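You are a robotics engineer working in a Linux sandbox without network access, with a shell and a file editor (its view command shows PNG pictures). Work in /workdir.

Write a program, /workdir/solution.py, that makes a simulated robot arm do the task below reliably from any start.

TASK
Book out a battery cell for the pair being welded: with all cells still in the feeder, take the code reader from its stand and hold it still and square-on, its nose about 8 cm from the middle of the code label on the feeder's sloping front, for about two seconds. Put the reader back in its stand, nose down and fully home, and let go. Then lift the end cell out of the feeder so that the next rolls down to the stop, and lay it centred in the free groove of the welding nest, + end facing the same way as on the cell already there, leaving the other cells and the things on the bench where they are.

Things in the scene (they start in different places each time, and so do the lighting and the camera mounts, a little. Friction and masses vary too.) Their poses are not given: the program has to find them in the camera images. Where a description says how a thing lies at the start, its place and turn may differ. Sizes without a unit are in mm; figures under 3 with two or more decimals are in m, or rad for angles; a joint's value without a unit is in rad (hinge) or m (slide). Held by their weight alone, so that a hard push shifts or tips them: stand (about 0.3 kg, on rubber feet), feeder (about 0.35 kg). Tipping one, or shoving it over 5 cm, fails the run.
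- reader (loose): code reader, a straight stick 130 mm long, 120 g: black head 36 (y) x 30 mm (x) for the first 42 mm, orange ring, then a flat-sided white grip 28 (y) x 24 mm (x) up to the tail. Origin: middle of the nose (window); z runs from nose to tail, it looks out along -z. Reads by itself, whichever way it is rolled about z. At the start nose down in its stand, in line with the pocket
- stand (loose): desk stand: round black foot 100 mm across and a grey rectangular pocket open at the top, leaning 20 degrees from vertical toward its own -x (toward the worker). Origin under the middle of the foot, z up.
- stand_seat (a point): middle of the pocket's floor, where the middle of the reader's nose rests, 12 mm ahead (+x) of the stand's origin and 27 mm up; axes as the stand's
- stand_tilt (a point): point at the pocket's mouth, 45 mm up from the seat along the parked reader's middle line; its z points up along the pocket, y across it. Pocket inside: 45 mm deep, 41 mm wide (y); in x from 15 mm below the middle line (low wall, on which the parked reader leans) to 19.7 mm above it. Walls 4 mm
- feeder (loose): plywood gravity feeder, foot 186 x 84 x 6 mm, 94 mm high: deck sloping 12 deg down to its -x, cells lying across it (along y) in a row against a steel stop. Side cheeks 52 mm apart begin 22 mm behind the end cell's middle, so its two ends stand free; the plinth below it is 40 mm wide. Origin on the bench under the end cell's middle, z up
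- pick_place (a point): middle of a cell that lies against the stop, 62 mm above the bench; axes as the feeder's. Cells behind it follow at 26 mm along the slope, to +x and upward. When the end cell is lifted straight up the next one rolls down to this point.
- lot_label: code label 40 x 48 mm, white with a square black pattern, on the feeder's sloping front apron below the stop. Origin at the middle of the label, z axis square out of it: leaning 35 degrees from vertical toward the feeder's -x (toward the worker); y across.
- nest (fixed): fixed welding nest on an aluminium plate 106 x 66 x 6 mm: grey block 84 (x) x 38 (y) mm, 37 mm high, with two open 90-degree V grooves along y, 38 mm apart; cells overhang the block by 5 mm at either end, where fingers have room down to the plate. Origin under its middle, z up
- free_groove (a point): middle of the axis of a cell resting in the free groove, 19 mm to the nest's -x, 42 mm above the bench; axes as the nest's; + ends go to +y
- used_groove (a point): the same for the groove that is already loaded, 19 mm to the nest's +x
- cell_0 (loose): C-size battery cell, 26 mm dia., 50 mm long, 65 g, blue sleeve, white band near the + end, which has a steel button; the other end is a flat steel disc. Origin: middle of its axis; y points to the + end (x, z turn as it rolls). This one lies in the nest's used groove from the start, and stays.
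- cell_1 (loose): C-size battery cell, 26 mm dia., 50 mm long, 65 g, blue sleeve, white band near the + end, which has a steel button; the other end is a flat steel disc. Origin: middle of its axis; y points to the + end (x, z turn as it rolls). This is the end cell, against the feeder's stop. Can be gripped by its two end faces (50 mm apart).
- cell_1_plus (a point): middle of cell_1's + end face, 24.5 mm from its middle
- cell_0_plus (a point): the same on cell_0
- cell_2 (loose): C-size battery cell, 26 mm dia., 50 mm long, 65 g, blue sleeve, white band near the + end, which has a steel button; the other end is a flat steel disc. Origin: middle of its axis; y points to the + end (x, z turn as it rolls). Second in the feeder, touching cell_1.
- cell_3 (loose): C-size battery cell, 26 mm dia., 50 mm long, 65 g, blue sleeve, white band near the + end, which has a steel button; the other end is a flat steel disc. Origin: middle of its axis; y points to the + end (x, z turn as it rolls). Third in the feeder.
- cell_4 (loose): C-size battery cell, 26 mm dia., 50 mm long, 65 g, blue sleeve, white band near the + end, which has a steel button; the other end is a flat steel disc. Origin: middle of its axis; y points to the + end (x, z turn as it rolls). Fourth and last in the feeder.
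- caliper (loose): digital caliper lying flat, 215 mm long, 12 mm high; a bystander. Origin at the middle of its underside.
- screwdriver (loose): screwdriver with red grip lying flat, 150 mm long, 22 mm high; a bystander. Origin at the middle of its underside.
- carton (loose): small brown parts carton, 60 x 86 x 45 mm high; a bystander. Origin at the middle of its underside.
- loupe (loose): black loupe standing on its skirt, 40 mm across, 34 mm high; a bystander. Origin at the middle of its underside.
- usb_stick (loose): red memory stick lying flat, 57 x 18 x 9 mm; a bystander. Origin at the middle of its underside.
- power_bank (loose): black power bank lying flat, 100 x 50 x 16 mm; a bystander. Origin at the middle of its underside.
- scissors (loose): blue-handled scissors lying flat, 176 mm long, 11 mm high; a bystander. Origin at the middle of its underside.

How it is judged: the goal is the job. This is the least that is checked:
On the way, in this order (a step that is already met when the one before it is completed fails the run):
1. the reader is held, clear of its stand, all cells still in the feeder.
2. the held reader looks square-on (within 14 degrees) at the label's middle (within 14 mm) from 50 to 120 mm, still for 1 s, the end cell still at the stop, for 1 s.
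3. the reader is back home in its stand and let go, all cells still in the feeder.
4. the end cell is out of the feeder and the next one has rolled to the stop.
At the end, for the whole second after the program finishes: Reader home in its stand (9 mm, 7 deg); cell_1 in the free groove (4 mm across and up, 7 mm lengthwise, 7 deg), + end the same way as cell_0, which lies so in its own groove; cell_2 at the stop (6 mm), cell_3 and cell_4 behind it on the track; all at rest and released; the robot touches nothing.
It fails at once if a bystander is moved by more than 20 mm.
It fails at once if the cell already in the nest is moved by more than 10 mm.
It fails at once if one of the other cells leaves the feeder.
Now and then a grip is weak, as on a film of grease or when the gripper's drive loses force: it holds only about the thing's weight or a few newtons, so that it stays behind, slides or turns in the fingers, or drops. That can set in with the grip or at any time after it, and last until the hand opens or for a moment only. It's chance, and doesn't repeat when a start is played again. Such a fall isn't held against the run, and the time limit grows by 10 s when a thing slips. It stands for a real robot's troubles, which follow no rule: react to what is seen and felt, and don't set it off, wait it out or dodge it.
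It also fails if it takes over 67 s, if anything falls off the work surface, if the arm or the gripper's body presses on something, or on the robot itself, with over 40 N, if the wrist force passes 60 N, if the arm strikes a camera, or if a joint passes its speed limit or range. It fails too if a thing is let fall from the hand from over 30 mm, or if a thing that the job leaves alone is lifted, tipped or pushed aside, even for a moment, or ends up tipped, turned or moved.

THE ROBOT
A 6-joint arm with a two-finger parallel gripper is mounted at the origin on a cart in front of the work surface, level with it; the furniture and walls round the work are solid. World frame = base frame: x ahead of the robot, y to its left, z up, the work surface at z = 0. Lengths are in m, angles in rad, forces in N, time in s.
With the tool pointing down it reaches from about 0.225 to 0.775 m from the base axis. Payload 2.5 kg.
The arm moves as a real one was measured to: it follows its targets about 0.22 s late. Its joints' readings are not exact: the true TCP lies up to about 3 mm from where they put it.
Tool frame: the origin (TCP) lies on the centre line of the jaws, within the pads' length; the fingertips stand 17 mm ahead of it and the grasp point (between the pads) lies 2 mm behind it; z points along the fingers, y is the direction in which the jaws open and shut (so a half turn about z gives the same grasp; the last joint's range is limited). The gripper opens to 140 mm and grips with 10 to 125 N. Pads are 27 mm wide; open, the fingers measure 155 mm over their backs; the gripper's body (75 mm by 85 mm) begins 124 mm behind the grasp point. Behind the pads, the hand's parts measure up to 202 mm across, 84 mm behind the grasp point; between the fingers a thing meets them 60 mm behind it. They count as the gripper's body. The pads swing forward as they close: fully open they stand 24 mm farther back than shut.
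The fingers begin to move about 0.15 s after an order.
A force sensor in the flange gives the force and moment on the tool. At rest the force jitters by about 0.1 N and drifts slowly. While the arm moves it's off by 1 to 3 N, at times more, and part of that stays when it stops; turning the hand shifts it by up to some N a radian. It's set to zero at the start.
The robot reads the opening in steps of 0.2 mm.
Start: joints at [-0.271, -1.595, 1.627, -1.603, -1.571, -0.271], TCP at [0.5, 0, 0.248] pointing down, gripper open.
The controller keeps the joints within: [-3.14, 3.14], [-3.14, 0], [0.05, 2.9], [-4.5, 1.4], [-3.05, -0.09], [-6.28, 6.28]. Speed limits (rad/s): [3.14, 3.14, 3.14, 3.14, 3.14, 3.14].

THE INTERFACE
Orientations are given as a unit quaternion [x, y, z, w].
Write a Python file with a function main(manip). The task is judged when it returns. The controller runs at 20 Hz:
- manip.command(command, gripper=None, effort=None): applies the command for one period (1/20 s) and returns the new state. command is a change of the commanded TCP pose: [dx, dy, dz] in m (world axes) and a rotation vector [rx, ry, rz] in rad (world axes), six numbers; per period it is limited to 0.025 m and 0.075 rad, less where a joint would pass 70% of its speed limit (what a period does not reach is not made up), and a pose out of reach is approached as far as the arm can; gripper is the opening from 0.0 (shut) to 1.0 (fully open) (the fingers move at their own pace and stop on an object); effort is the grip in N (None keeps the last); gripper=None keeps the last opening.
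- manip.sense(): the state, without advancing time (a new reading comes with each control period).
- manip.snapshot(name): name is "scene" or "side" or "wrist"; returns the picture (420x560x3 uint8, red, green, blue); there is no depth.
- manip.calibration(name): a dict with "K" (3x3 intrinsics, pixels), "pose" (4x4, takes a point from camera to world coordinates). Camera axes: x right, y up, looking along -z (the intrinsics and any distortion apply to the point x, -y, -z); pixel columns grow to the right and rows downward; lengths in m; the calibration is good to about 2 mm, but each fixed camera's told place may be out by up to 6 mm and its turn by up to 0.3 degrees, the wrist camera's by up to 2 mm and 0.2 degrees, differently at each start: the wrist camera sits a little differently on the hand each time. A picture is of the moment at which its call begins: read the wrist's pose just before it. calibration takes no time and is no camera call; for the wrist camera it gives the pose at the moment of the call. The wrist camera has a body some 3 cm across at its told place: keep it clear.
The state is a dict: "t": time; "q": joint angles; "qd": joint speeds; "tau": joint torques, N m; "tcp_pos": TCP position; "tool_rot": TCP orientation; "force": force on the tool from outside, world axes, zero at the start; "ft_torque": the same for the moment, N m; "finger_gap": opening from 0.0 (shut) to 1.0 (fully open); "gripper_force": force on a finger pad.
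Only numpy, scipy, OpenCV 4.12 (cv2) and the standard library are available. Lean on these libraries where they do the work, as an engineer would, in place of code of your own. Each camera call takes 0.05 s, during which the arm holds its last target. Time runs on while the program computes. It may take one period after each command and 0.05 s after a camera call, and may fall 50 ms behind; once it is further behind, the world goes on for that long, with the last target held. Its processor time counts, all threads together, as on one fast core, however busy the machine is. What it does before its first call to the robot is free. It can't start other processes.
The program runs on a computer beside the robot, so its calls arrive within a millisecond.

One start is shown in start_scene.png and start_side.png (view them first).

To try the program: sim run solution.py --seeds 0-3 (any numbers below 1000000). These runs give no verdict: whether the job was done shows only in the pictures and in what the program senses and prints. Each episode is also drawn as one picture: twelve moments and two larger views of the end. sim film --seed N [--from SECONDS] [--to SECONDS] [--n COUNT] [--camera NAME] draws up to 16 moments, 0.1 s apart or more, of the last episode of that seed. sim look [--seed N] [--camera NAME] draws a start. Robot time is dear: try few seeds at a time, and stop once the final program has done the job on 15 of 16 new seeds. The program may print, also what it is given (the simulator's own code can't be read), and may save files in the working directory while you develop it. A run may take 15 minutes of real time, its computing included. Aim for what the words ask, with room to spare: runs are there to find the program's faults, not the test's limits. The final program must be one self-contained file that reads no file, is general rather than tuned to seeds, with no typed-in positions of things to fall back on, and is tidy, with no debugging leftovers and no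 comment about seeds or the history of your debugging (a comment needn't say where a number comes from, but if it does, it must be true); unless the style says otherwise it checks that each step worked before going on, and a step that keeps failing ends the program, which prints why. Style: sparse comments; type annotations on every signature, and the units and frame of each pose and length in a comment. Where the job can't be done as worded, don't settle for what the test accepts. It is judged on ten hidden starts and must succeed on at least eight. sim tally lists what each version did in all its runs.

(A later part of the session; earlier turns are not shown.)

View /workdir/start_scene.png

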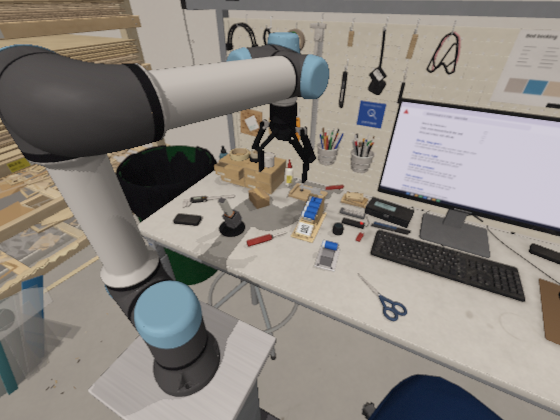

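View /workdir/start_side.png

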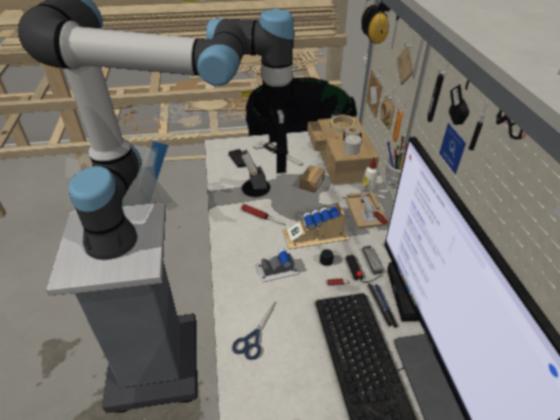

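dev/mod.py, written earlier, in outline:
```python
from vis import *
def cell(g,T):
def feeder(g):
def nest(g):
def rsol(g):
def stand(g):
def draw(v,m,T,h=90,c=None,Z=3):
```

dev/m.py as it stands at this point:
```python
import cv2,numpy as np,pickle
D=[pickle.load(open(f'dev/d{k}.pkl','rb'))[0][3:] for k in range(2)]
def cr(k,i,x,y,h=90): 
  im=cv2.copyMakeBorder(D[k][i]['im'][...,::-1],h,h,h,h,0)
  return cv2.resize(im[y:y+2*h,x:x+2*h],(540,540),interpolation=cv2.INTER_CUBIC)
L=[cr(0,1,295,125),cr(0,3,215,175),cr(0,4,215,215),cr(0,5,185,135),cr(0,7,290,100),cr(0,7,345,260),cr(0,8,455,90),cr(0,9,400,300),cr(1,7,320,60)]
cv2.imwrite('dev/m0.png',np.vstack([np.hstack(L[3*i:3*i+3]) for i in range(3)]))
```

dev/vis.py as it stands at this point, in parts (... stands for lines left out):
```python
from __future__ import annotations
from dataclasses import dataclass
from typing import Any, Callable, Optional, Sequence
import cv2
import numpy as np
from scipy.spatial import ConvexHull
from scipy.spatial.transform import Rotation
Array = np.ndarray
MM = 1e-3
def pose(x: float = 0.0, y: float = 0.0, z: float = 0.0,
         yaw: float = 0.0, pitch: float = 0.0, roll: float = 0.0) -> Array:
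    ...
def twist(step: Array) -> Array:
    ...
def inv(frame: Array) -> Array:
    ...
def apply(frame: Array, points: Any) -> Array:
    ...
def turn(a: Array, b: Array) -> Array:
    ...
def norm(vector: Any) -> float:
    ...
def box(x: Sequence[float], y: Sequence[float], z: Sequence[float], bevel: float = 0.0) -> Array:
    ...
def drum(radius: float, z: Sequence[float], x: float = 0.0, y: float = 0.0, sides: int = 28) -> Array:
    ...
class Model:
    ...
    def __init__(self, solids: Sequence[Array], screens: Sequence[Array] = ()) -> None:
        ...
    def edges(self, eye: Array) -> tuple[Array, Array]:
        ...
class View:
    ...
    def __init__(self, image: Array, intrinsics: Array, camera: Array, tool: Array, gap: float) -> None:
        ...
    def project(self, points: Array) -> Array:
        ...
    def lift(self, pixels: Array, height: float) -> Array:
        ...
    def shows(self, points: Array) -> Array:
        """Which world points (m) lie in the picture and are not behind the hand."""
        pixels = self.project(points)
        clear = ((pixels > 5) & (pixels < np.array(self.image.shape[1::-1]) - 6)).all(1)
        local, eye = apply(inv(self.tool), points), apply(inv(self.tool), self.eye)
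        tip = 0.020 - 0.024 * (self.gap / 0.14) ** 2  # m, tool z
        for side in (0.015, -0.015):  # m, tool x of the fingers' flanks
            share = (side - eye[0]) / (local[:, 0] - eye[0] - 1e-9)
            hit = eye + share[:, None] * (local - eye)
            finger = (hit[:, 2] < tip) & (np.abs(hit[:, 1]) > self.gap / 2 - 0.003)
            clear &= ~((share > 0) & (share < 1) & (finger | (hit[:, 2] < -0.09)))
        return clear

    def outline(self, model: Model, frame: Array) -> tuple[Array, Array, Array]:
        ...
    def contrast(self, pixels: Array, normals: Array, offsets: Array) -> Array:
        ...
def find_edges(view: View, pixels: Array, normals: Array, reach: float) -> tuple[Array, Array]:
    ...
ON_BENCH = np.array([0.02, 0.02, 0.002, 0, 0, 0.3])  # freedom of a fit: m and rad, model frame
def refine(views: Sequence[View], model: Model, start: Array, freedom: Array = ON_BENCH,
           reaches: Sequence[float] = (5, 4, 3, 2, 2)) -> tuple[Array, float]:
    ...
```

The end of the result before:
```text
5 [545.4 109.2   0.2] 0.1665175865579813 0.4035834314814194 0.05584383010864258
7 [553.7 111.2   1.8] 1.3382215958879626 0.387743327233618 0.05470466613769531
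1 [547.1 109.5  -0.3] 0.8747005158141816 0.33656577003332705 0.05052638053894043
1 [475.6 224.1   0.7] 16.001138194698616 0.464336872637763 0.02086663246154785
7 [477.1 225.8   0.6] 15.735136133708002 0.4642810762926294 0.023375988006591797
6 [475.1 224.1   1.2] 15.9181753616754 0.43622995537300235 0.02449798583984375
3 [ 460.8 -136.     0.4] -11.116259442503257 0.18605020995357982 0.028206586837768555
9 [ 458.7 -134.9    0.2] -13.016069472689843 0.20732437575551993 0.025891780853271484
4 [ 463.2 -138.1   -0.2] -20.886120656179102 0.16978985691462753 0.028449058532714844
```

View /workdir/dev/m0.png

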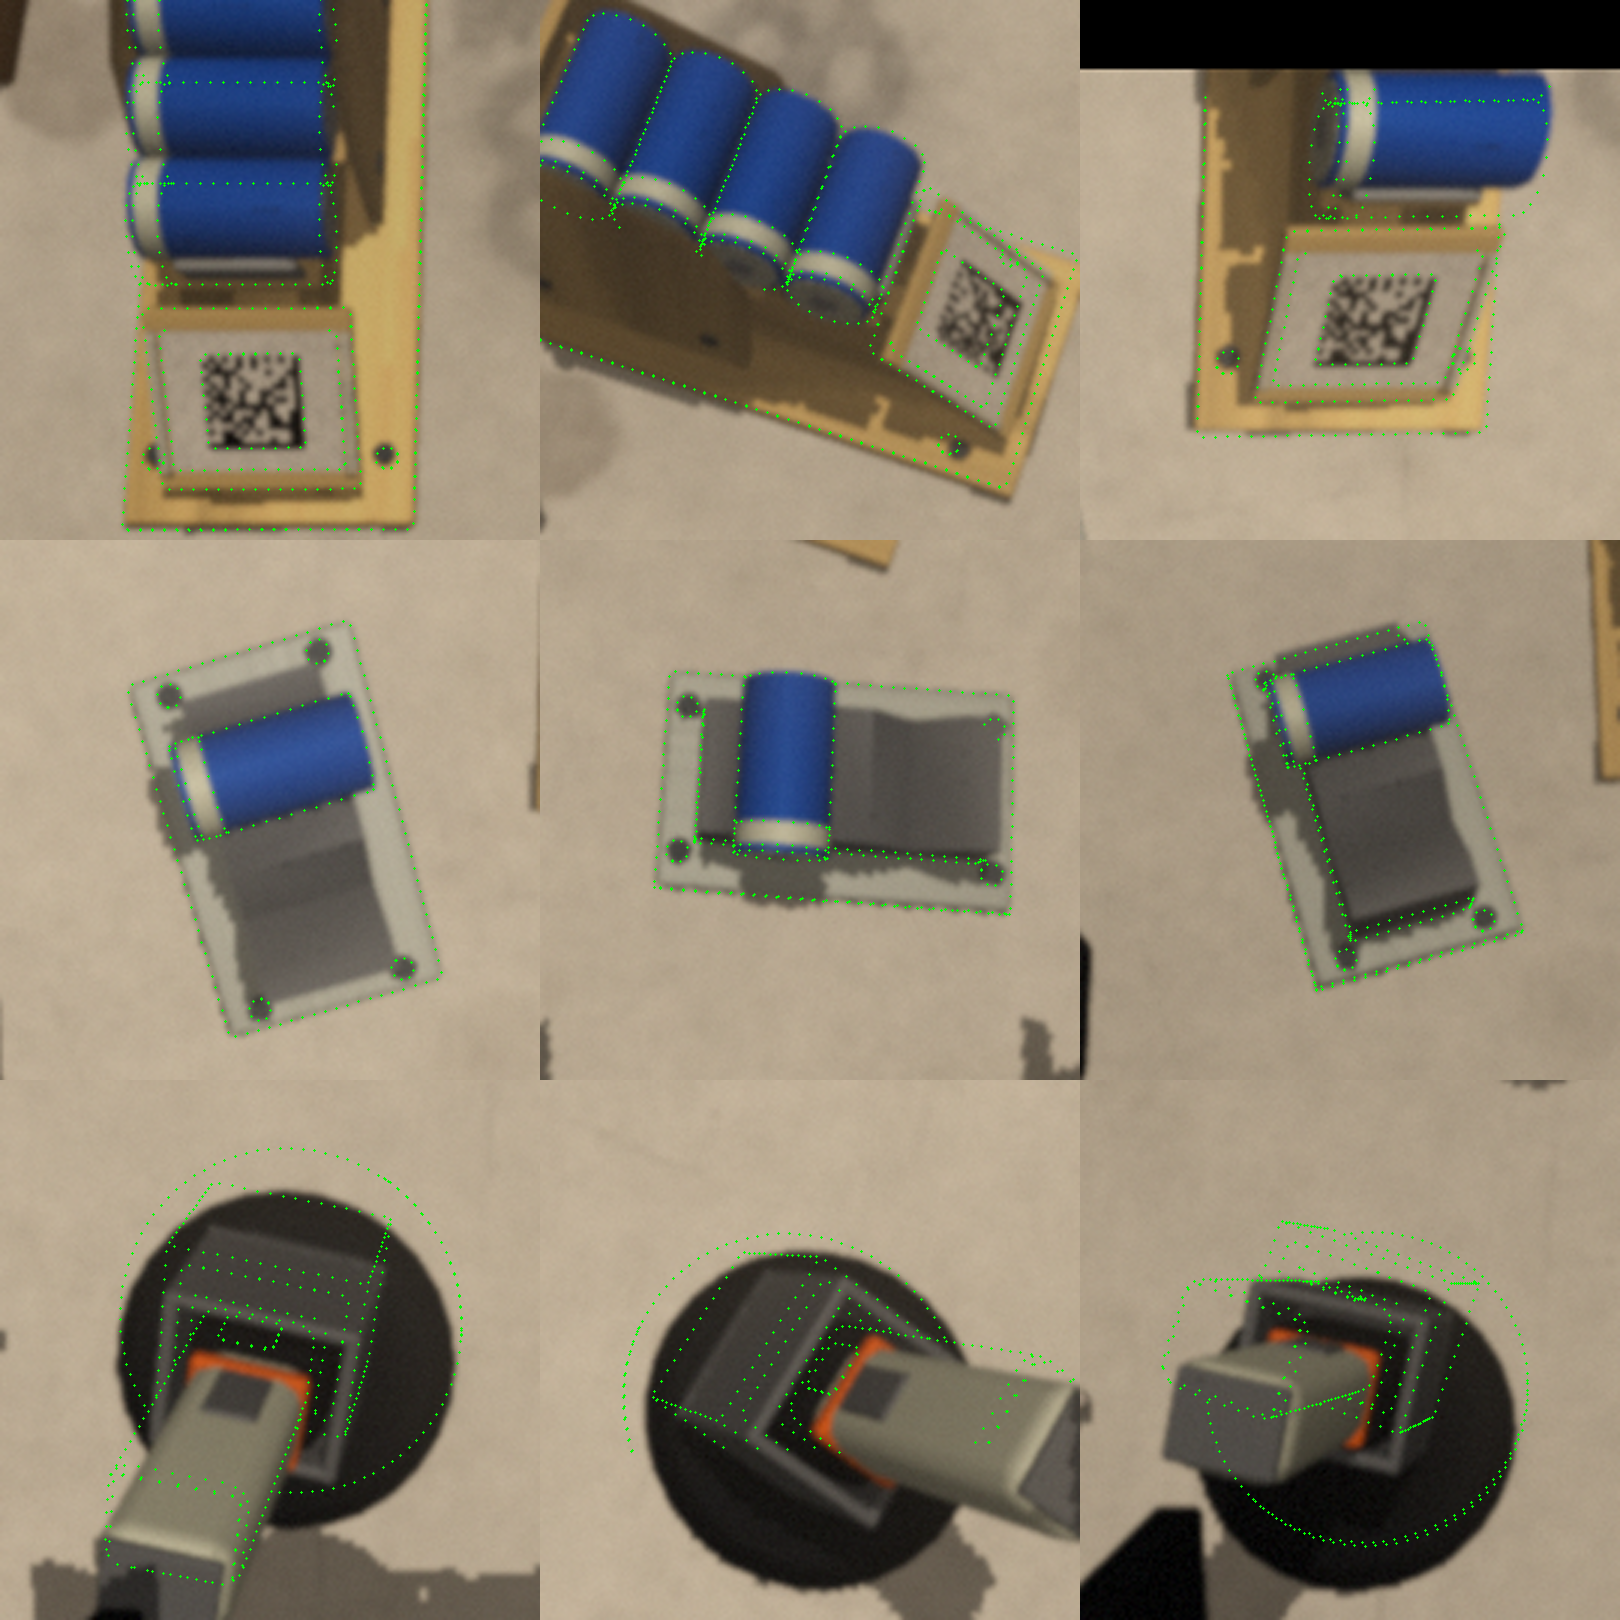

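```bash
cd /workdir; cat >> dev/vis.py <<'E'


def edge_maps(view: View) -> Array:
    """Edge strength (0 to 1) of the picture for eight directions, widened to forgive a small miss."""
    dx, dy = (cv2.Sobel(view.tones, cv2.CV_32F, a, 1 - a) / 4 for a in (1, 0))
    floor = 8 + 0.15 * cv2.blur(view.tones[..., 0], (7, 7))
    xx, xy, yy = (np.einsum("ijk,ijk->ij", a, b) for a, b in ((dx, dx), (dx, dy), (dy, dy)))
    total = xx + yy + 1e-3
    strength = np.sqrt(total) / (np.sqrt(total) + floor)
    maps = []
    for angle in np.arange(8) * np.pi / 8:
        c, s = float(np.cos(angle)), float(np.sin(angle))
        share = (c * c * xx + 2 * c * s * xy + s * s * yy) / total
        maps.append(cv2.GaussianBlur(strength * share * share * share, (0, 0), 1.0))
    return np.array(maps)


def search(view: View, maps: Array, model: Model, guesses: Sequence[Array], span: int,
           freedom: Array = ON_BENCH) -> tuple[Array, float]:
    """Slide each guessed world pose (m) over +-`span` pixels; refine the best and return it with its match."""
    shifts = np.mgrid[-span:span + 1:2, -span:span + 1:2].reshape(2, -1).T
    height, width = maps.shape[1:]
    ranked = []
    for guess in guesses:
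        points, pixels, normals = view.outline(model, guess)
        if len(points) < 20:
            continue
        bins = np.round(np.arctan2(normals[:, 1], normals[:, 0]) * 8 / np.pi).astype(int) % 8
        at = np.round(pixels).astype(int)[:, None] + shifts
        scores = maps[bins[:, None], at[..., 1].clip(0, height - 1), at[..., 0].clip(0, width - 1)].mean(0)
        middle = apply(guess, points.mean(0))
        moved = view.lift(view.project(middle) + shifts[None, scores.argmax()], middle[2])[0]
        ranked.append((scores.max(), pose(*(moved - middle)) @ guess))
    ranked.sort(key=lambda entry: -entry[0])
    fits = [refine([view], model, guess, freedom) for _, guess in ranked[:2]]
    return max(fits, key=lambda fit: fit[1], default=(np.eye(4), 0.0))
E
cat > dev/t2.py <<'E'
from mod import *
import pickle,time,sys
np.set_printoptions(precision=1,suppress=True)
G.update(lx=-44.,fx0=-74.,fsx=-53.,lz=29.)
VV=[[mk(o) for o in pickle.load(open(f'dev/d{k}.pkl','rb'))[0][3:13]] for k in range(2)]
def at(v,p,z,dx):
    w=v.lift(np.array([p]),z)[0]; return [pose(w[0],w[1],0,a)@pose(dx) for a in np.radians(np.arange(-30,31,6))]
name=sys.argv[1]; f=globals()[name]
seeds={'feeder':[((204,100),.07,0),((265,108),.07,0)],'nest':[((105,157),.05,-.019),((500,212),.05,-.019)],'stand':[((417,187),.008,0),((120,197),.008,0)]}[name]
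keys={'feeder':'lx lz fx0 pat ay a0 a1 fsx fsy cend cendm bx0 bx1','nest':'sx sy sr cend cendm bx0 bx1','stand':'foot fr rz1 rx ry capx capy capz gbev b0 b1 by bxx gz'}[name].split()
S=[]
m=f(G)
for V,sd in zip(VV,seeds):
    T,sc=search(V[0],edge_maps(V[0]),m,at(V[0],*sd),12)
    for i,v in enumerate(V):
        n=len(v.outline(m,T)[0]); 
        if n>0.6*len(V[0].outline(m,T)[0]): S.append([v,refine([v],m,T)[0],i])
def ev(g,upd=False):
    m=f(g);r=[refine([v],m,T,reaches=(3,2)) for v,T,i in S]
    if upd:
        for s,x in zip(S,r): s[1]=x[0]
    return np.mean([x[1] for x in r])
for st in (2,1,1,.5):
    b=ev(G,True)
    for k in keys:
        for d in(st,-st):
            ok=False
            while True:
                g=dict(G);g[k]+=d
                try: e=ev(g)
                except Exception: break
                if e>b+2e-4: b=e;G.update(g);ok=True
                else: break
            if ok: break
    print(name,b,{k:G[k] for k in keys},flush=True)
m=f(G);out=[]
for v,T,i in S:
    F,sc=refine([v],m,T);print(i,F[:3,3]*1e3,np.degrees(np.arctan2(F[1,0],F[0,0])).round(1),round(sc,2));out.append(draw(v,m,F))
out=[out[int(i)] for i in np.linspace(0,len(out)-1,9)]
cv2.imwrite(f'dev/{name}.png',np.vstack([np.hstack(out[3*i:3*i+3]) for i in range(3)]))
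E
export OMP_NUM_THREADS=1 OPENBLAS_NUM_THREADS=1; for n in feeder nest stand; do python3 dev/t2.py $n > dev/$n.txt 2>&1 & done; wait; cat dev/*.txt
```

View /workdir/dev/stand.png

View /workdir/dev/feeder.png

```text
feeder 0.5082463285800548 {'lx': -42.0, 'lz': 31.0, 'fx0': -70.0, 'pat': 13.5, 'ay': 28.0, 'a0': 26.0, 'a1': 26.0, 'fsx': -51.0, 'fsy': 34.0, 'cend': 22.0, 'cendm': 24.5, 'bx0': 16.0, 'bx1': 22.3}
feeder 0.5191173709852961 {'lx': -42.0, 'lz': 32.0, 'fx0': -70.0, 'pat': 13.5, 'ay': 28.0, 'a0': 26.0, 'a1': 27.0, 'fsx': -50.0, 'fsy': 33.0, 'cend': 22.0, 'cendm': 24.5, 'bx0': 16.0, 'bx1': 22.3}
feeder 0.5246016214733144 {'lx': -42.0, 'lz': 31.0, 'fx0': -70.0, 'pat': 13.5, 'ay': 28.0, 'a0': 26.0, 'a1': 27.0, 'fsx': -50.0, 'fsy': 33.0, 'cend': 22.0, 'cendm': 24.5, 'bx0': 16.0, 'bx1': 22.3}
feeder 0.526882486020046 {'lx': -42.0, 'lz': 30.5, 'fx0': -70.5, 'pat': 13.5, 'ay': 28.0, 'a0': 26.0, 'a1': 27.0, 'fsx': -50.0, 'fsy': 33.0, 'cend': 22.0, 'cendm': 24.5, 'bx0': 16.0, 'bx1': 22.3}
0 [550.7 109.7   1.5] 0.1 0.54
2 [551.6 109.5   1.6] 0.3 0.52
5 [551.5 109.1   1.2] 0.2 0.54
6 [553.1 109.8   1. ] 0.6 0.52
7 [554.3 110.8  -0. ] 0.2 0.5
0 [544.   46.4   0.9] 13.8 0.56
1 [540.3  46.8   1.6] 13.8 0.38
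2 [544.8  45.8   2. ] 13.7 0.58
4 [544.   47.1  -1.8] 13.2 0.52
5 [544.8  45.6   1.5] 13.8 0.62
6 [546.7  46.2   0.6] 14.3 0.5
7 [546.7  48.1  -0.8] 13.7 0.51
8 [545.2  49.    0.6] 13.7 0.54
nest 0.482572457010087 {'sx': 47.0, 'sy': 22.0, 'sr': 3.5, 'cend': 22.0, 'cendm': 24.5, 'bx0': 16.0, 'bx1': 22.3}
nest 0.482572457010087 {'sx': 47.0, 'sy': 22.0, 'sr': 3.5, 'cend': 22.0, 'cendm': 24.5, 'bx0': 16.0, 'bx1': 22.3}
nest 0.4834065142077745 {'sx': 47.0, 'sy': 22.0, 'sr': 3.5, 'cend': 22.0, 'cendm': 24.5, 'bx0': 16.0, 'bx1': 22.3}
nest 0.48547285001925217 {'sx': 46.5, 'sy': 22.0, 'sr': 3.5, 'cend': 22.0, 'cendm': 24.5, 'bx0': 16.0, 'bx1': 22.3}
0 [473.4 224.1   0.2] 16.0 0.5
1 [475.7 224.1   3. ] 15.9 0.49
2 [474.2 224.8  -0.5] 15.9 0.58
6 [474.4 224.1   3.7] 16.0 0.46
7 [477.2 226.    2.5] 15.8 0.49
0 [ 406.7 -218.1   -1.6] -17.6 0.47
3 [ 405.2 -217.7   -3.1] -17.6 0.42
4 [ 405.9 -217.9   -0.6] -17.8 0.45
8 [ 408.3 -215.7   -1. ] -17.6 0.54
9 [ 406.4 -215.8   -2.7] -17.7 0.45
stand 0.5679814294887761 {'foot': 4.0, 'fr': 50.0, 'rz1': 49.0, 'rx': 12.0, 'ry': 14.5, 'capx': 12.5, 'capy': 12.5, 'capz': 130.0, 'gbev': 7.0, 'b0': 58.0, 'b1': 70.0, 'by': 6.5, 'bxx': 11.0, 'gz': 128.0}
stand 0.5777884485357605 {'foot': 3.0, 'fr': 50.0, 'rz1': 49.0, 'rx': 12.0, 'ry': 14.5, 'capx': 11.5, 'capy': 12.5, 'capz': 130.0, 'gbev': 7.0, 'b0': 58.0, 'b1': 70.0, 'by': 6.5, 'bxx': 11.0, 'gz': 131.0}
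stand 0.5846009243763647 {'foot': 3.0, 'fr': 50.0, 'rz1': 49.0, 'rx': 12.0, 'ry': 14.5, 'capx': 10.5, 'capy': 12.5, 'capz': 130.0, 'gbev': 7.0, 'b0': 58.0, 'b1': 70.0, 'by': 6.5, 'bxx': 11.0, 'gz': 131.0}
stand 0.5864368329814884 {'foot': 3.5, 'fr': 50.0, 'rz1': 49.0, 'rx': 12.0, 'ry': 15.0, 'capx': 10.5, 'capy': 12.5, 'capz': 130.0, 'gbev': 7.0, 'b0': 58.0, 'b1': 70.0, 'by': 6.5, 'bxx': 11.0, 'gz': 130.5}
0 [ 449.9 -134.6   -1.2] -13.5 0.59
2 [ 450.6 -134.6    0.6] -13.6 0.56
3 [ 449.2 -133.8   -0.5] -13.0 0.6
4 [ 449.4 -134.5    0.1] -11.6 0.58
5 [ 451.2 -134.7    1.3] -13.5 0.47
8 [ 452.4 -132.9   -0.2] -13.6 0.56
9 [ 451.1 -133.    -2. ] -13.2 0.6
0 [437.3 233.7  -2.6] 13.1 0.66
1 [440.  231.7   0.4] 13.4 0.65
6 [440.4 231.7   0.5] 12.9 0.65
7 [439.7 234.   -1.4] 13.1 0.54
```

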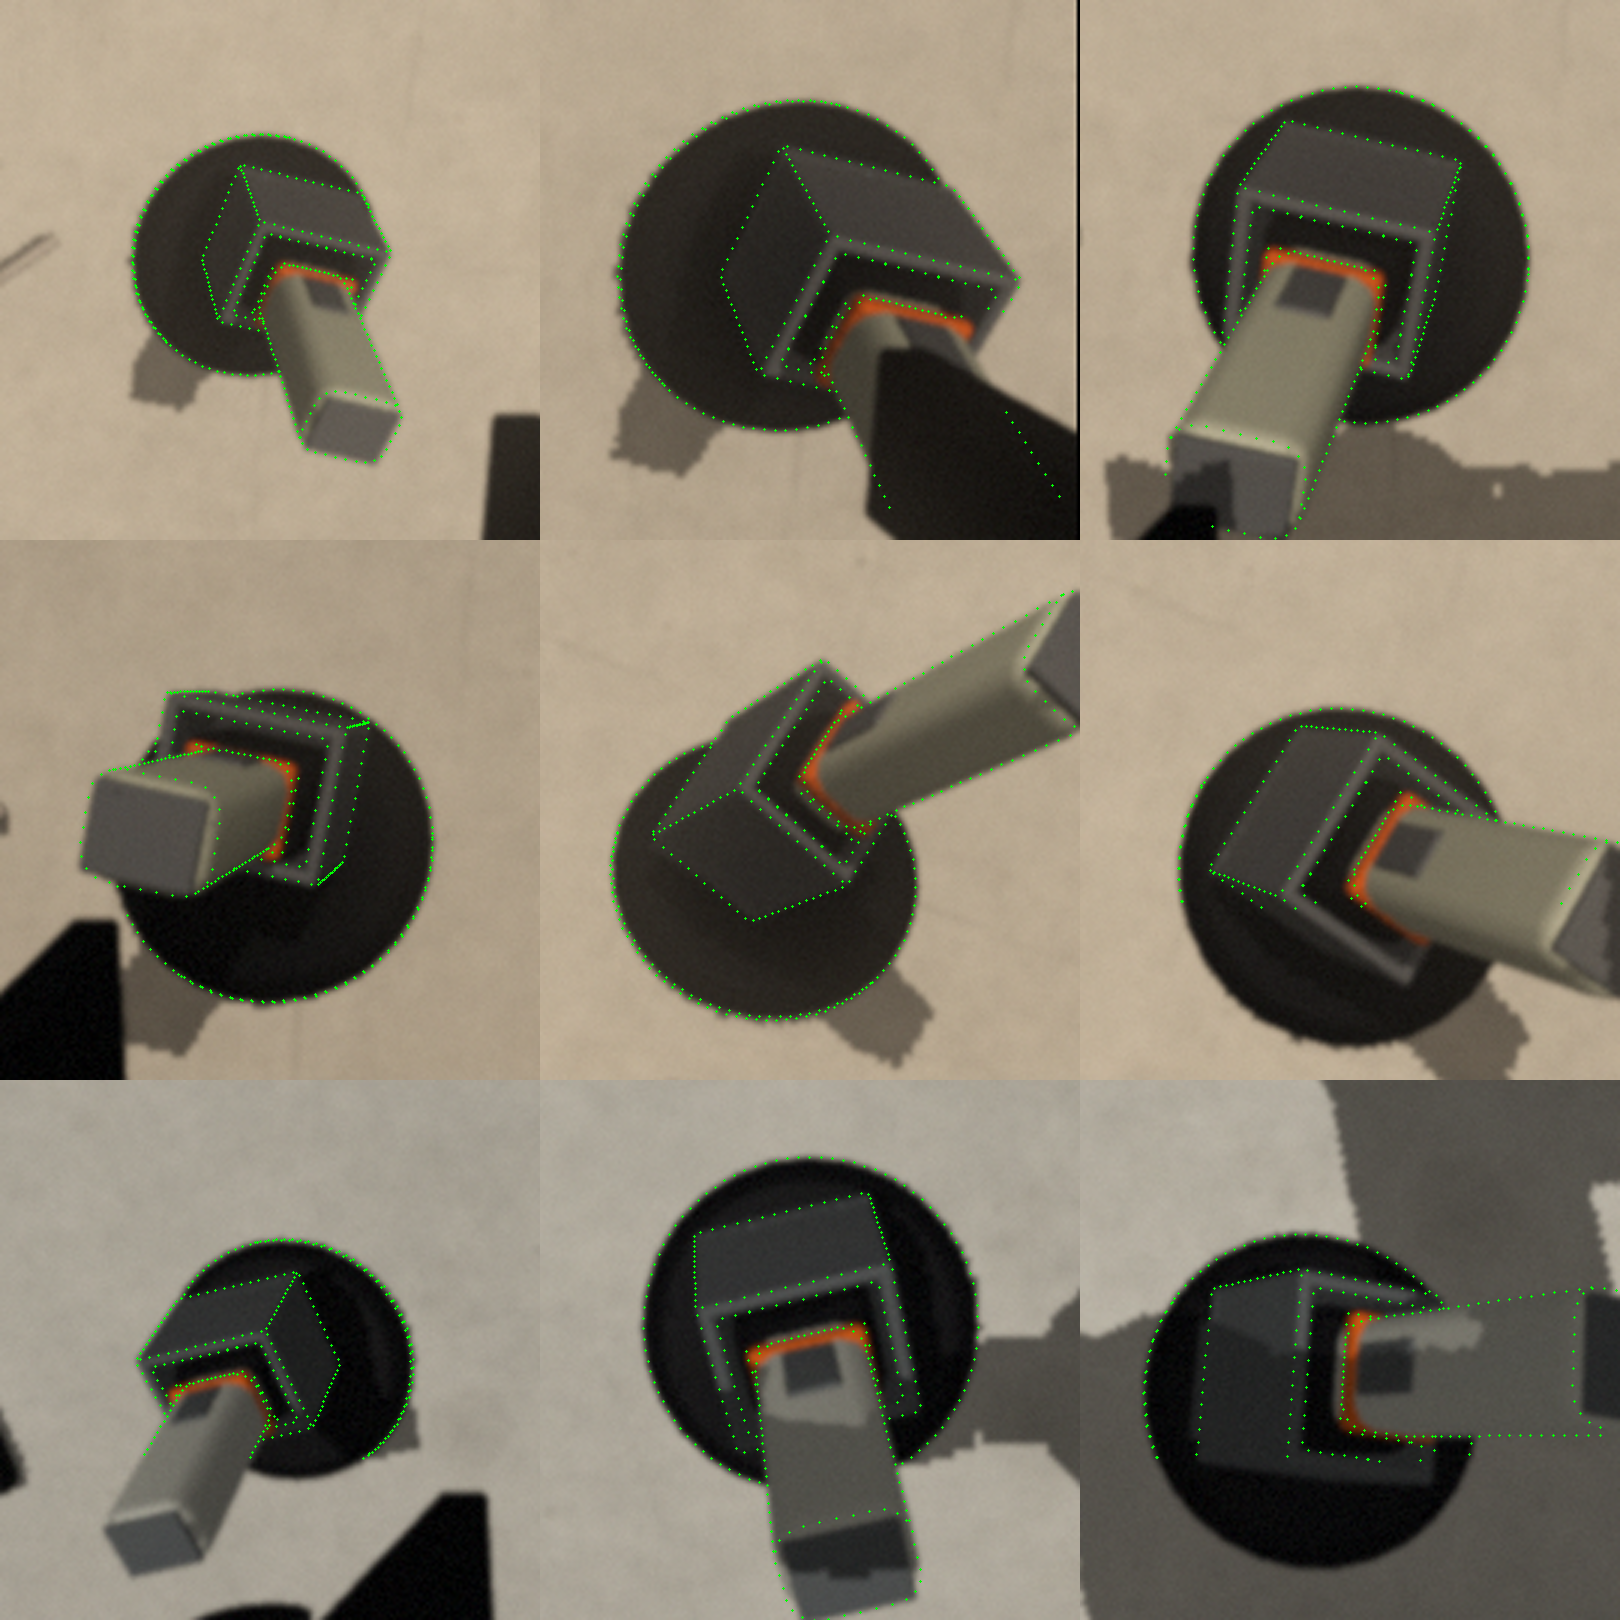

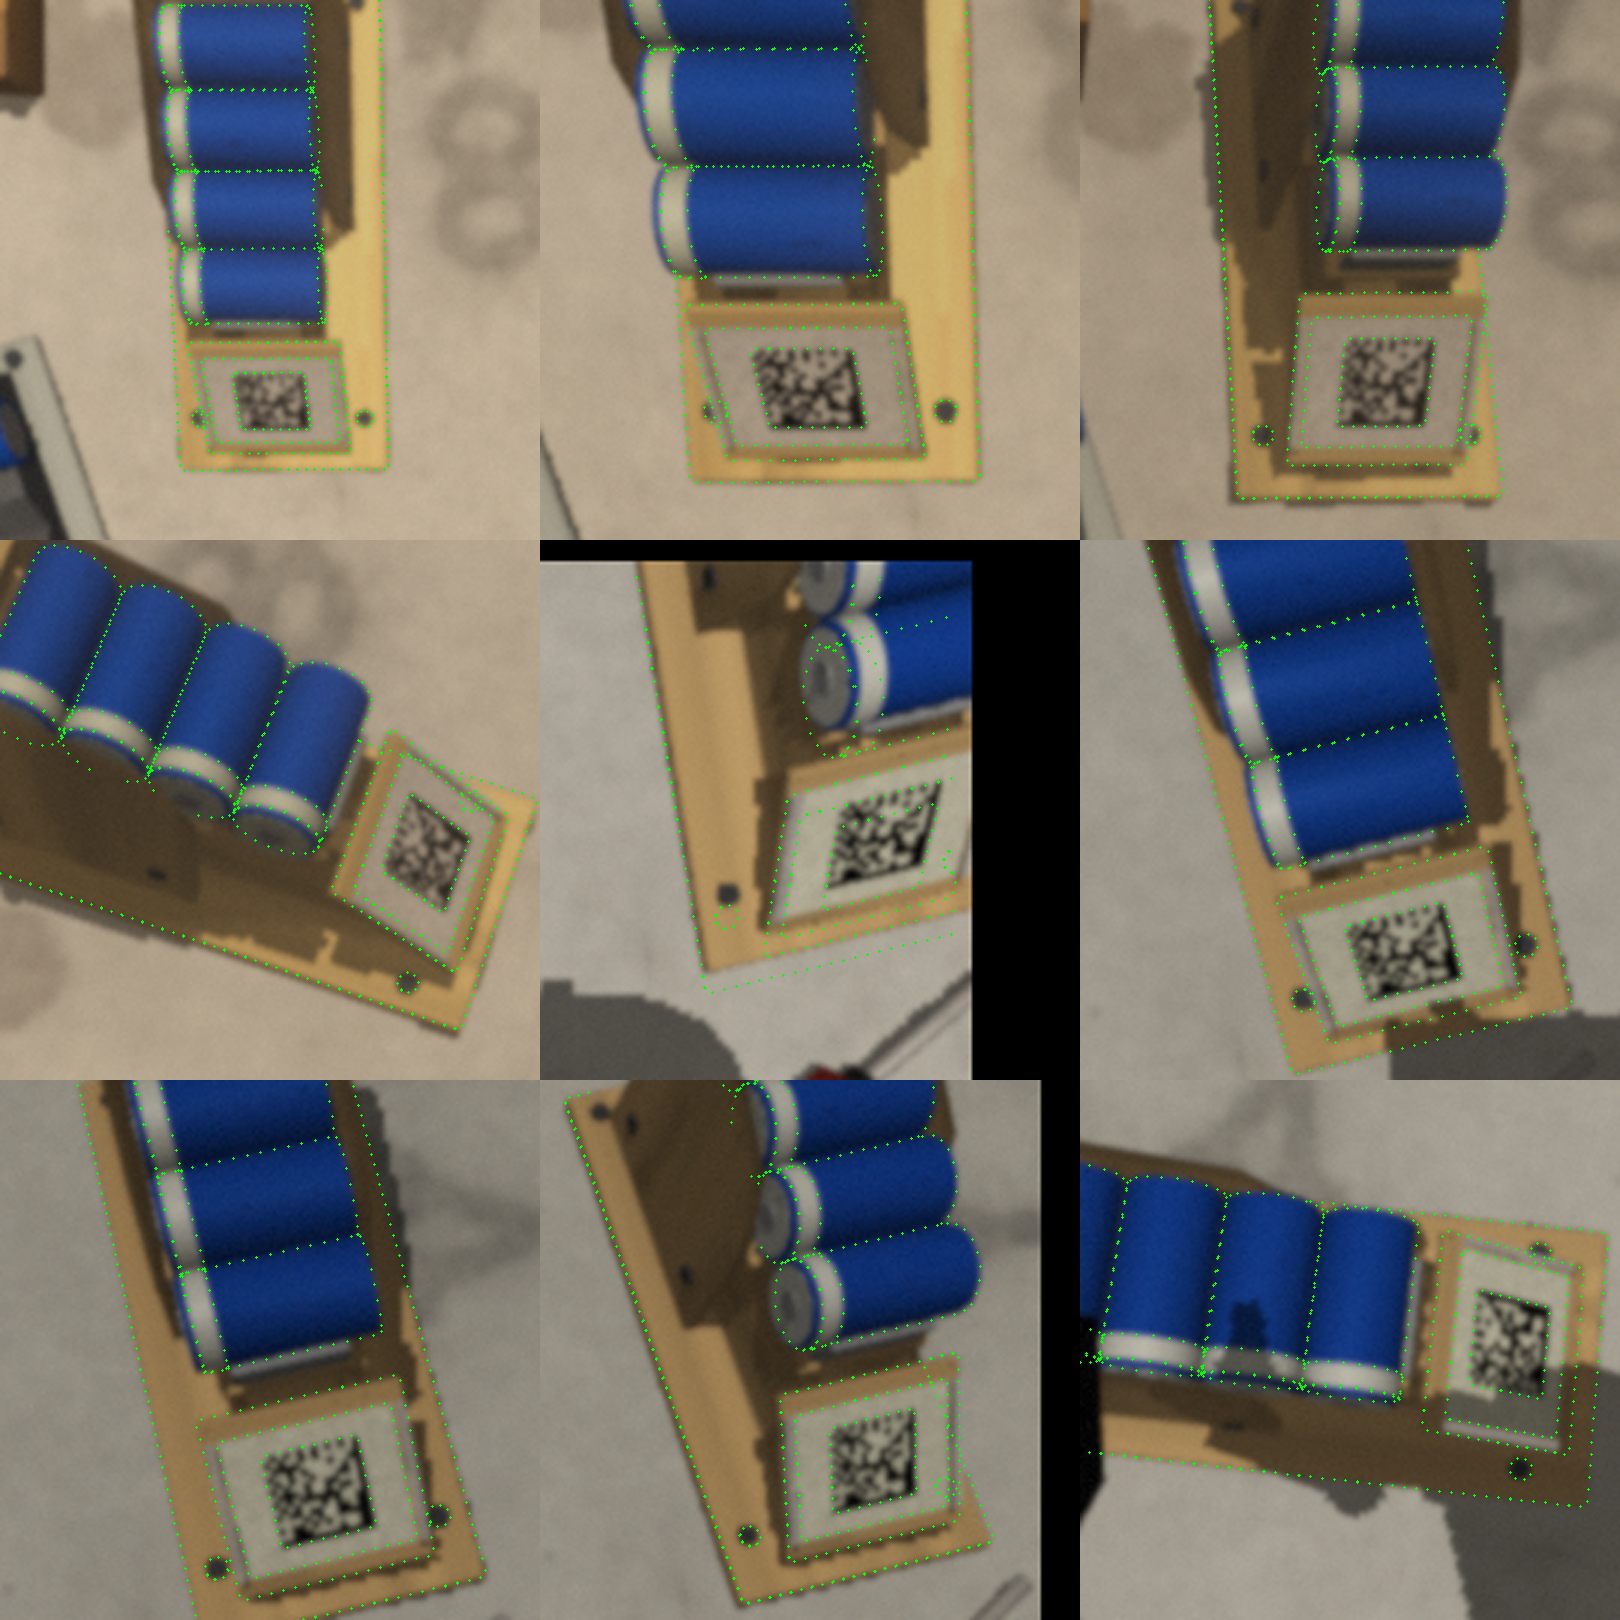

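```bash
cd /workdir; python3 - <<'E'
s=open('dev/vis.py').read()
s=s.replace('''        for side in (0.015, -0.015):  # m, tool x of the fingers' flanks''','''        for side in np.linspace(-0.015, 0.015, 5):  # m, tool x across the fingers''')
s=s.replace('''            clear &= ~((share > 0) & (share < 1) & (finger | (hit[:, 2] < -0.09)))''','''            body = hit[:, 2] < np.maximum(-0.12, -0.06 - 2 * (self.gap / 2 - np.abs(hit[:, 1])).clip(0))
            clear &= ~((share > 0) & (share < 1) & (finger | body))''')
open('dev/vis.py','w').write(s)
E
cat > dev/things.py <<'E'


# ---------------------------------------------------------------- the things

SEAT = pose(0.012, 0, 0.027, pitch=np.radians(-20))  # parked reader; m, stand frame
LABEL = pose(-0.042, 0, 0.0305, pitch=np.radians(-35))  # m, feeder frame
SLOTS = [pose(0, 0, 0.062, pitch=np.radians(-12)) @ pose(0.026 * i, pitch=np.radians(12))
         for i in range(4)]  # the row of cells; m, feeder frame
FREE_GROOVE, USED_GROOVE = pose(-0.019, 0, 0.042), pose(0.019, 0, 0.042)  # m, nest frame
DOWN = pose(roll=np.pi)  # tool pointing along -z of a frame, camera on its +x side
ABOUT = pose(yaw=np.pi)


def placed(frame: Array, solids: Sequence[Array]) -> list[Array]:
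    return [apply(frame, corners) for corners in solids]


# Solids: mm, each in its thing's own frame.
CELL_SOLIDS = placed(pose(roll=-np.pi / 2), [drum(13, (-24.5, 24), sides=20), drum(13.1, (16, 22.3), sides=20)])
HEAD_SOLIDS = [box((-15, 15), (-18, 18), (0, 42), 4)]
GRIP_SOLIDS = [box((-13, 13), (-15.5, 15.5), (42, 49), 2), box((-12, 12), (-14, 14), (49, 129.5), 6),
               box((-10.5, 10.5), (-12.5, 12.5), (129.6, 130))]
STAND_SOLIDS = [drum(50, (0, 4), sides=48),
                *placed(SEAT, [box((-19, 23.7), (-24.5, 24.5), (-4, 45)), box((-15, 19.7), (-20.5, 20.5), (45, 45.1))])]
FEEDER_SOLIDS = [box((-70.5, 115.5), (-42, 42), (5.5, 6)), drum(3.5, (6.5, 7), -50, 33, 8), drum(3.5, (6.5, 7), -50, -33, 8),
                 *placed(LABEL, [box((-13.5, 13.5), (-13.5, 13.5), (0, 0.1)), box((-20, 20), (-24, 24), (-0.1, 0)),
                                 box((-26, 27), (-28, 28), (-0.6, -0.5))])]
FEEDER_SCREENS = [box((-20, 115), (-20, 20), (6, 45)), box((22, 115), (26, 32), (6, 72)), box((22, 115), (-32, -26), (6, 72))]
NEST_SOLIDS = [box((-53, 53), (-33, 33), (0, 6)), *placed(USED_GROOVE, CELL_SOLIDS),
               *[drum(3.5, (6.5, 7), x, y, 8) for x in (-46.5, 46.5) for y in (-22, 22)]]
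NEST_SCREENS = [box((-42, 42), (-19, 19), (6, 34))]

CELL = Model(CELL_SOLIDS)
READER = Model(HEAD_SOLIDS + GRIP_SOLIDS)
PARKED = Model(STAND_SOLIDS + placed(SEAT, GRIP_SOLIDS))
FEEDER = Model(FEEDER_SOLIDS + [s for slot in SLOTS for s in placed(slot, CELL_SOLIDS)], FEEDER_SCREENS)
NEST = Model(NEST_SOLIDS, NEST_SCREENS)


def blue(view: View) -> Array:
    return cv2.inRange(view.hsv, (100, 130, 30), (125, 255, 255))


def orange(view: View) -> Array:
    return cv2.inRange(view.hsv, (5, 175, 55), (14, 255, 255))


def blobs(view: View, mask: Array, height: float) -> list[tuple[Array, float, float]]:
    """Middle (m, world), area (m^2) and long direction (rad) of each patch, taken to lie at `height` (m)."""
    count, labels = cv2.connectedComponents(cv2.morphologyEx(mask, cv2.MORPH_CLOSE, np.ones((3, 3), np.uint8)))
    rows, columns = np.nonzero(labels)
    points, owner = view.lift(np.c_[columns, rows], height), labels[rows, columns]
    found = []
    for label in range(1, count):
        patch = points[owner == label]
        if len(patch) >= 8:
            axis = np.linalg.eigh(np.cov(patch[:, :2].T))[1][:, 1]
            area = len(patch) * ((view.eye[2] - height) / view.intrinsics[0, 0]) ** 2
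            found.append((patch.mean(0), area, float(np.arctan2(axis[1], axis[0]))))
    return sorted(found, key=lambda blob: -blob[1])


def share_of(view: View, mask: Array, points: Array) -> float:
    """Share of the visible world points (m) that fall on the mask."""
    at = np.round(view.project(points[view.shows(points)])).astype(int)
    return float(np.mean(mask[at[:, 1], at[:, 0]] > 0)) if len(at) else 0.0


def sleeve(view: View, cell: Array, along: Sequence[float]) -> float:
    """How blue (0 to 1) a cell at a world pose (m) looks at the places `along` its axis (m)."""
    axis = cell[:3, 1]
    facing = view.eye - cell[:3, 3]
    facing -= axis * (facing @ axis)
    facing /= norm(facing)
    points = [cell[:3, 3] + a * axis + 0.013 * (np.cos(b) * facing + np.sin(b) * np.cross(axis, facing))
              for a in along for b in (-0.5, -0.25, 0, 0.25, 0.5)]
    return share_of(view, blue(view), np.array(points))


def cell_at(view: View, cell: Array) -> bool:
    return sleeve(view, cell, (-0.01, -0.005, 0, 0.005, 0.01)) > 0.7


def plus_ahead(view: View, cell: Array) -> Array:
    """The cell's world pose (m), turned if need be so that y points to the white band."""
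    band = np.array([0.0175, 0.019, 0.0205])
    return cell if sleeve(view, cell, band) <= sleeve(view, cell, -band) else cell @ ABOUT


def best_of(fits: Sequence[tuple[Array, float]], least: float) -> Optional[Array]:
    frame, match = max(fits, key=lambda fit: fit[1], default=(None, 0.0))
    print('   best', [round(f[1],2) for f in fits])#DEV
    return frame if match >= least else None


def find_feeder(view: View, maps: Array) -> Optional[Array]:
    """World pose (m) of the feeder, from its blue row of cells."""
    fits = [search(view, maps, FEEDER, [pose(*middle[:2], 0, angle + half + skew) @ pose(-0.038, 0.003)
                                        for half in (0, np.pi) for skew in (-0.12, -0.04, 0.04, 0.12)], 14)
            for middle, area, angle in blobs(view, blue(view), 0.078)[:2] if area > 2000 * MM ** 2]
    return best_of(fits, 0.33)


def find_nest(view: View, maps: Array) -> Optional[Array]:
    """World pose (m) of the nest, from the single cell in it."""
    fits = [search(view, maps, NEST, [pose(*middle[:2], 0, angle + half + skew) @ pose(-0.019, 0.004)
                                      for half in (-np.pi / 2, np.pi / 2) for skew in np.arange(-3, 4) * 0.08], 8)
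            for middle, area, angle in blobs(view, blue(view), 0.048)[:4] if 500 < area / MM ** 2 < 1800]
    return best_of(fits, 0.28)


def find_stand(view: View, maps: Array) -> Optional[Array]:
    """World pose (m) of the stand, from the orange ring of the reader in it."""
    dark = cv2.blur((view.hsv[..., 2] < 0.45 * np.median(view.hsv[..., 2])).astype(np.float32), (41, 41))
    rings = []
    for middle, area, _ in blobs(view, orange(view), 0.074):
        column, row = np.round(view.project(middle)).astype(int)
        if area < 700 * MM ** 2 and dark[row, column] > 0.3:
            rings.append(middle)
    fits = [search(view, maps, PARKED, [pose(*middle[:2], 0, yaw) for yaw in np.radians(np.arange(0, 360, 12))], 14)
            for middle in rings[:2]]
    return best_of(fits, 0.38)
E
cat > dev/job.py <<'E'


# ---------------------------------------------------------------- the arm

PERIOD = 0.05  # s
STROKE = 0.14  # m, full opening


class Failure(Exception):
    """The job cannot go on."""


class Arm:
    """Smooth moves of the TCP; all poses in m, world frame."""

    def __init__(self, manip: Any) -> None:
        self.manip = manip
        self.state = manip.sense()
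        self.target = self.tool

    @property
    def tool(self) -> Array:
        frame = pose(*self.state["tcp_pos"])
        frame[:3, :3] = Rotation.from_quat(self.state["tool_rot"]).as_matrix()
        return frame

    @property
    def gap(self) -> float:
        return self.state["finger_gap"] * STROKE

    def step(self, target: Array, gap: Optional[float] = None, effort: Optional[float] = None) -> None:
        change = np.r_[target[:3, 3] - self.target[:3, 3], turn(self.target, target)]
        self.state = self.manip.command(change, gripper=None if gap is None else gap / STROKE, effort=effort)
        self.target = target

    def wait(self, seconds: float) -> None:
        for _ in range(round(seconds / PERIOD)):
            self.step(self.target)

    def move(self, goal: Array, speed: float = 0.25, gap: Optional[float] = None, settle: bool = True) -> None:
        start = self.target
        shift, spin = goal[:3, 3] - start[:3, 3], turn(start, goal)
        count = int(max(norm(shift) / speed, norm(spin) / 0.8, 0.25) / PERIOD) + 1
        for share in (1 - np.cos(np.pi * np.arange(1, count + 1) / count)) / 2:
            target = twist(np.r_[0, 0, 0, share * spin]) @ start
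            target[:3, 3] = start[:3, 3] + share * shift
            self.step(target, gap)
        if settle:
            self.settle()

    def settle(self) -> None:
        for _ in range(20):
            if norm(self.tool[:3, 3] - self.target[:3, 3]) < 0.4 * MM and norm(turn(self.tool, self.target)) < 0.002:
                return
            self.step(self.target)

    def grip(self, gap: float, effort: Optional[float] = None) -> None:
        self.step(self.target, gap, effort)
        self.wait(0.25)
        for _ in range(40):
            before = self.gap
            self.wait(0.1)
            if abs(self.gap - before) < 0.3 * MM:
                return

    def press(self, goal: Array, speed: float, limit: float) -> bool:
        start = self.target
        shift = goal[:3, 3] - start[:3, 3]
        rest = self.state["force"]
        count = int(norm(shift) / speed / PERIOD) + 1
        for i in range(1, count + 7):
            self.step(pose(*(shift * min(1, i / count))) @ start)
            if (rest - self.state["force"]) @ shift / norm(shift) > limit:
                self.step(pose(*(self.tool[:3, 3] - self.target[:3, 3])) @ self.target)
                return True
        return False

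    def look(self) -> View:
        self.state = self.manip.sense()
        told = self.manip.calibration("wrist")
        return View(self.manip.snapshot("wrist"), np.asarray(told["K"]), np.asarray(told["pose"]), self.tool, self.gap)


def show(n,T,*a): print(n,(T[:3,3]*1e3).round(1),Rotation.from_matrix(T[:3,:3]).as_euler('ZYX',degrees=True).round(1),*a)

def main(manip: Any) -> None:
    arm = Arm(manip)
    arm.move(pose(0.515, 0, 0.42) @ DOWN)
    v = arm.look(); maps = edge_maps(v)
    feeder, nest, stand = find_feeder(v, maps), find_nest(v, maps), find_stand(v, maps)
    for n,T in (('feeder',feeder),('nest',nest),('stand',stand)): show(n,T,manip.sense()['t'])
    G = pose(z=0.084) @ DOWN
    arm.move(stand @ SEAT @ pose(0.02,0,0.10) @ G)
    v = arm.look(); stand, m = refine([v], PARKED, stand, reaches=(7,5,4,3,2,2)); show('stand',stand,m)
    arm.move(stand @ SEAT @ pose(0,0,0.07) @ G, gap=0.065, settle=False)
    arm.move(stand @ SEAT @ G, 0.1)
    arm.look()
    arm.grip(0, 60); print('gap',arm.gap,arm.state['gripper_force'],arm.state['force'],arm.state['t'])
    arm.look()
    arm.move(stand @ SEAT @ pose(0.001,0,0.085) @ G, 0.09); arm.look()
    arm.move(feeder @ LABEL @ pose(z=0.08) @ G,0.18); arm.look()
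    arm.wait(2); arm.look()
    arm.move(stand @ SEAT @ pose(0.001,0,0.085) @ G, 0.18,settle=False)
    arm.move(stand @ SEAT @ pose(0.0015,0,0.055) @ G, 0.1); arm.look()
    print(arm.press(stand @ SEAT @ pose(0.0015,0,0.008) @ G,0.04,6))
    print(arm.press(stand @ SEAT @ pose(0.001,0,-0.005) @ G,0.012,4)); show('in',inv(stand@SEAT)@arm.tool@inv(G),arm.state['force'],arm.state['t'])
    arm.grip(0.065)
    arm.move(stand @ SEAT @ pose(0.0,0,0.09) @ G, 0.15); arm.look()
    C = pose(-0.005,0,0.006) @ DOWN
    arm.move(feeder @ SLOTS[0] @ pose(z=0.14) @ C, gap=0.08,settle=False)
    arm.move(feeder @ SLOTS[0] @ pose(-0.015,z=0.07) @ C)
    v=arm.look(); feeder,m=refine([v],FEEDER,feeder,reaches=(8,6,4,3,2,2)); show('feeder',feeder,m)
    arm.move(feeder @ SLOTS[0] @ pose(z=0.04) @ C,settle=False)
    arm.move(feeder @ SLOTS[0] @ C,0.08); arm.look()
    arm.grip(0,30); print('gap',arm.gap,arm.state['gripper_force'],arm.state['force'],arm.state['t'])
    arm.look()
    arm.move(feeder @ SLOTS[0] @ pose(z=0.05) @ C,0.06); arm.look()
    arm.move(nest @ FREE_GROOVE @ pose(z=0.06) @ C,0.18,settle=False)
    arm.move(nest @ FREE_GROOVE @ pose(z=0.025) @ C,0.1)
    v=arm.look(); nest,m=refine([v],NEST,nest,reaches=(8,6,4,3,2,2)); show('nest',nest,m)
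    arm.move(nest @ FREE_GROOVE @ pose(z=0.007) @ C,0.05)
    print(arm.press(nest @ FREE_GROOVE @ pose(z=-0.005) @ C,0.012,3)); show('in',inv(nest@FREE_GROOVE)@arm.tool@inv(C),arm.state['force'],arm.state['t'])
    arm.grip(0.075)
    arm.move(nest @ FREE_GROOVE @ pose(z=0.09) @ C,0.12); arm.look()
E
cat > dev/wrap.py <<'E'

import pickle,os,time as _t
_main=main
class _M:
    def __init__(s,m): s.m=m;s.out=[];s.log=[]
    def sense(s): return s.m.sense()
    def calibration(s,n): return s.m.calibration(n)
    def command(s,c,gripper=None,effort=None):
        r=s.m.command(c,gripper=gripper,effort=effort);s.log.append(r);return r
    def snapshot(s,n):
        st=s.m.sense();c=s.m.calibration(n);im=s.m.snapshot(n);s.out.append(dict(n=n,s=st,c=c,im=im));return im
def main(m):
    np.set_printoptions(precision=2,suppress=True)
    w=_M(m); f=f"dev/log/{int(_t.time())%100000}_{m.calibration('wrist')['K'][0,2]:.2f}.pkl"; print(f)
    try: _main(w)
    finally: pickle.dump((w.out,w.log),open(f,'wb'))
E
mkdir -p dev/log; cat dev/vis.py dev/things.py dev/job.py dev/wrap.py > dev/try.py; sim run dev/try.py --seeds 0-1
```

```text
seed 0: ran (28.95 s, 0.5 s of it while the program computed)
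  peaks (forces smoothed over 0.04 s; joint_speed as a share of its limit): {'wrist_N': 20.76, 'joint_speed': 0.4}
  printed:
    dev/log/19819_287.68.pkl
       best [0.56, 0.22]
       best [0.31]
       best [0.69, 0.69]
    feeder [543.6  46.5   0. ] [13.6  0.   0. ] 1.85
    nest [ 401.5 -232.5   -0.1] [-17.3   0.    0. ] 1.85
    stand [437.  232.8  -0.2] [13.3  0.   0. ] 1.85
    stand [440.9 231.   -0.1] [13.2  0.   0. ] 0.5986835006867572
    gap 0.027435 58.32205295562744 [-3.35 -0.44  2.19] 5.75
    False
    True
    in [ 1.7  0.1 -0.2] [ 0.  -0.1  0. ] [-17.74  -3.28  23.48] 15.55
    feeder [545.9  44.7   2. ] [13.7  0.   0. ] 0.551181541205386
    gap 0.047585 29.549635648727417 [-3.19 -0.32  3.34] 20.9
    nest [ 402.2 -229.2   -0.3] [-17.8   0.    0. ] 0.3008215558701062
    True
    in [ 0.3 -0.1  6. ] [ 0. -0. -0.] [ 2.2  -0.52 11.22] 26.0
seed 1: ran (28.74 s, 0.39 s of it while the program computed)
  peaks (forces smoothed over 0.04 s; joint_speed as a share of its limit): {'wrist_N': 32.34, 'joint_speed': 0.47}
  printed:
    dev/log/19819_287.68.pkl
       best [0.52]
       best [0.27, 0.49]
       best [0.56]
    feeder [550.3 109.7   0.2] [0.2 0.  0. ] 1.6917
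    nest [473.2 223.5   0.1] [16.3  0.   0. ] 1.6917
    stand [ 449.3 -134.3   -0.1] [-13.2   0.    0. ] 1.6917
    stand [ 449.9 -134.1    0.2] [-13.3   0.    0. ] 0.5596370063140695
    gap 0.027435 58.42479228973389 [-4.51  0.68  4.93] 5.4417
    False
    True
    in [ 1.7 -0.1 -0.2] [ 0.  -0.1 -0. ] [-18.97   7.1   27.5 ] 15.6417
    feeder [552.7 109.    2. ] [0.1 0.  0. ] 0.5477894689278661
    gap 0.047585 29.699007868766785 [-1.01 -0.44  4.16] 21.1417
    nest [476.4 223.2   1.2] [16.1  0.   0. ] 0.46714864021254265
    True
    in [-0.1 -0.   0.8] [ 0.  0. -0.] [-9.5  -1.27 21.39] 25.7417
seed 0 drawn, picture: /workdir/pics/film_5_0.png
seed 1 drawn, picture: /workdir/pics/film_5_1.png
2 run
```

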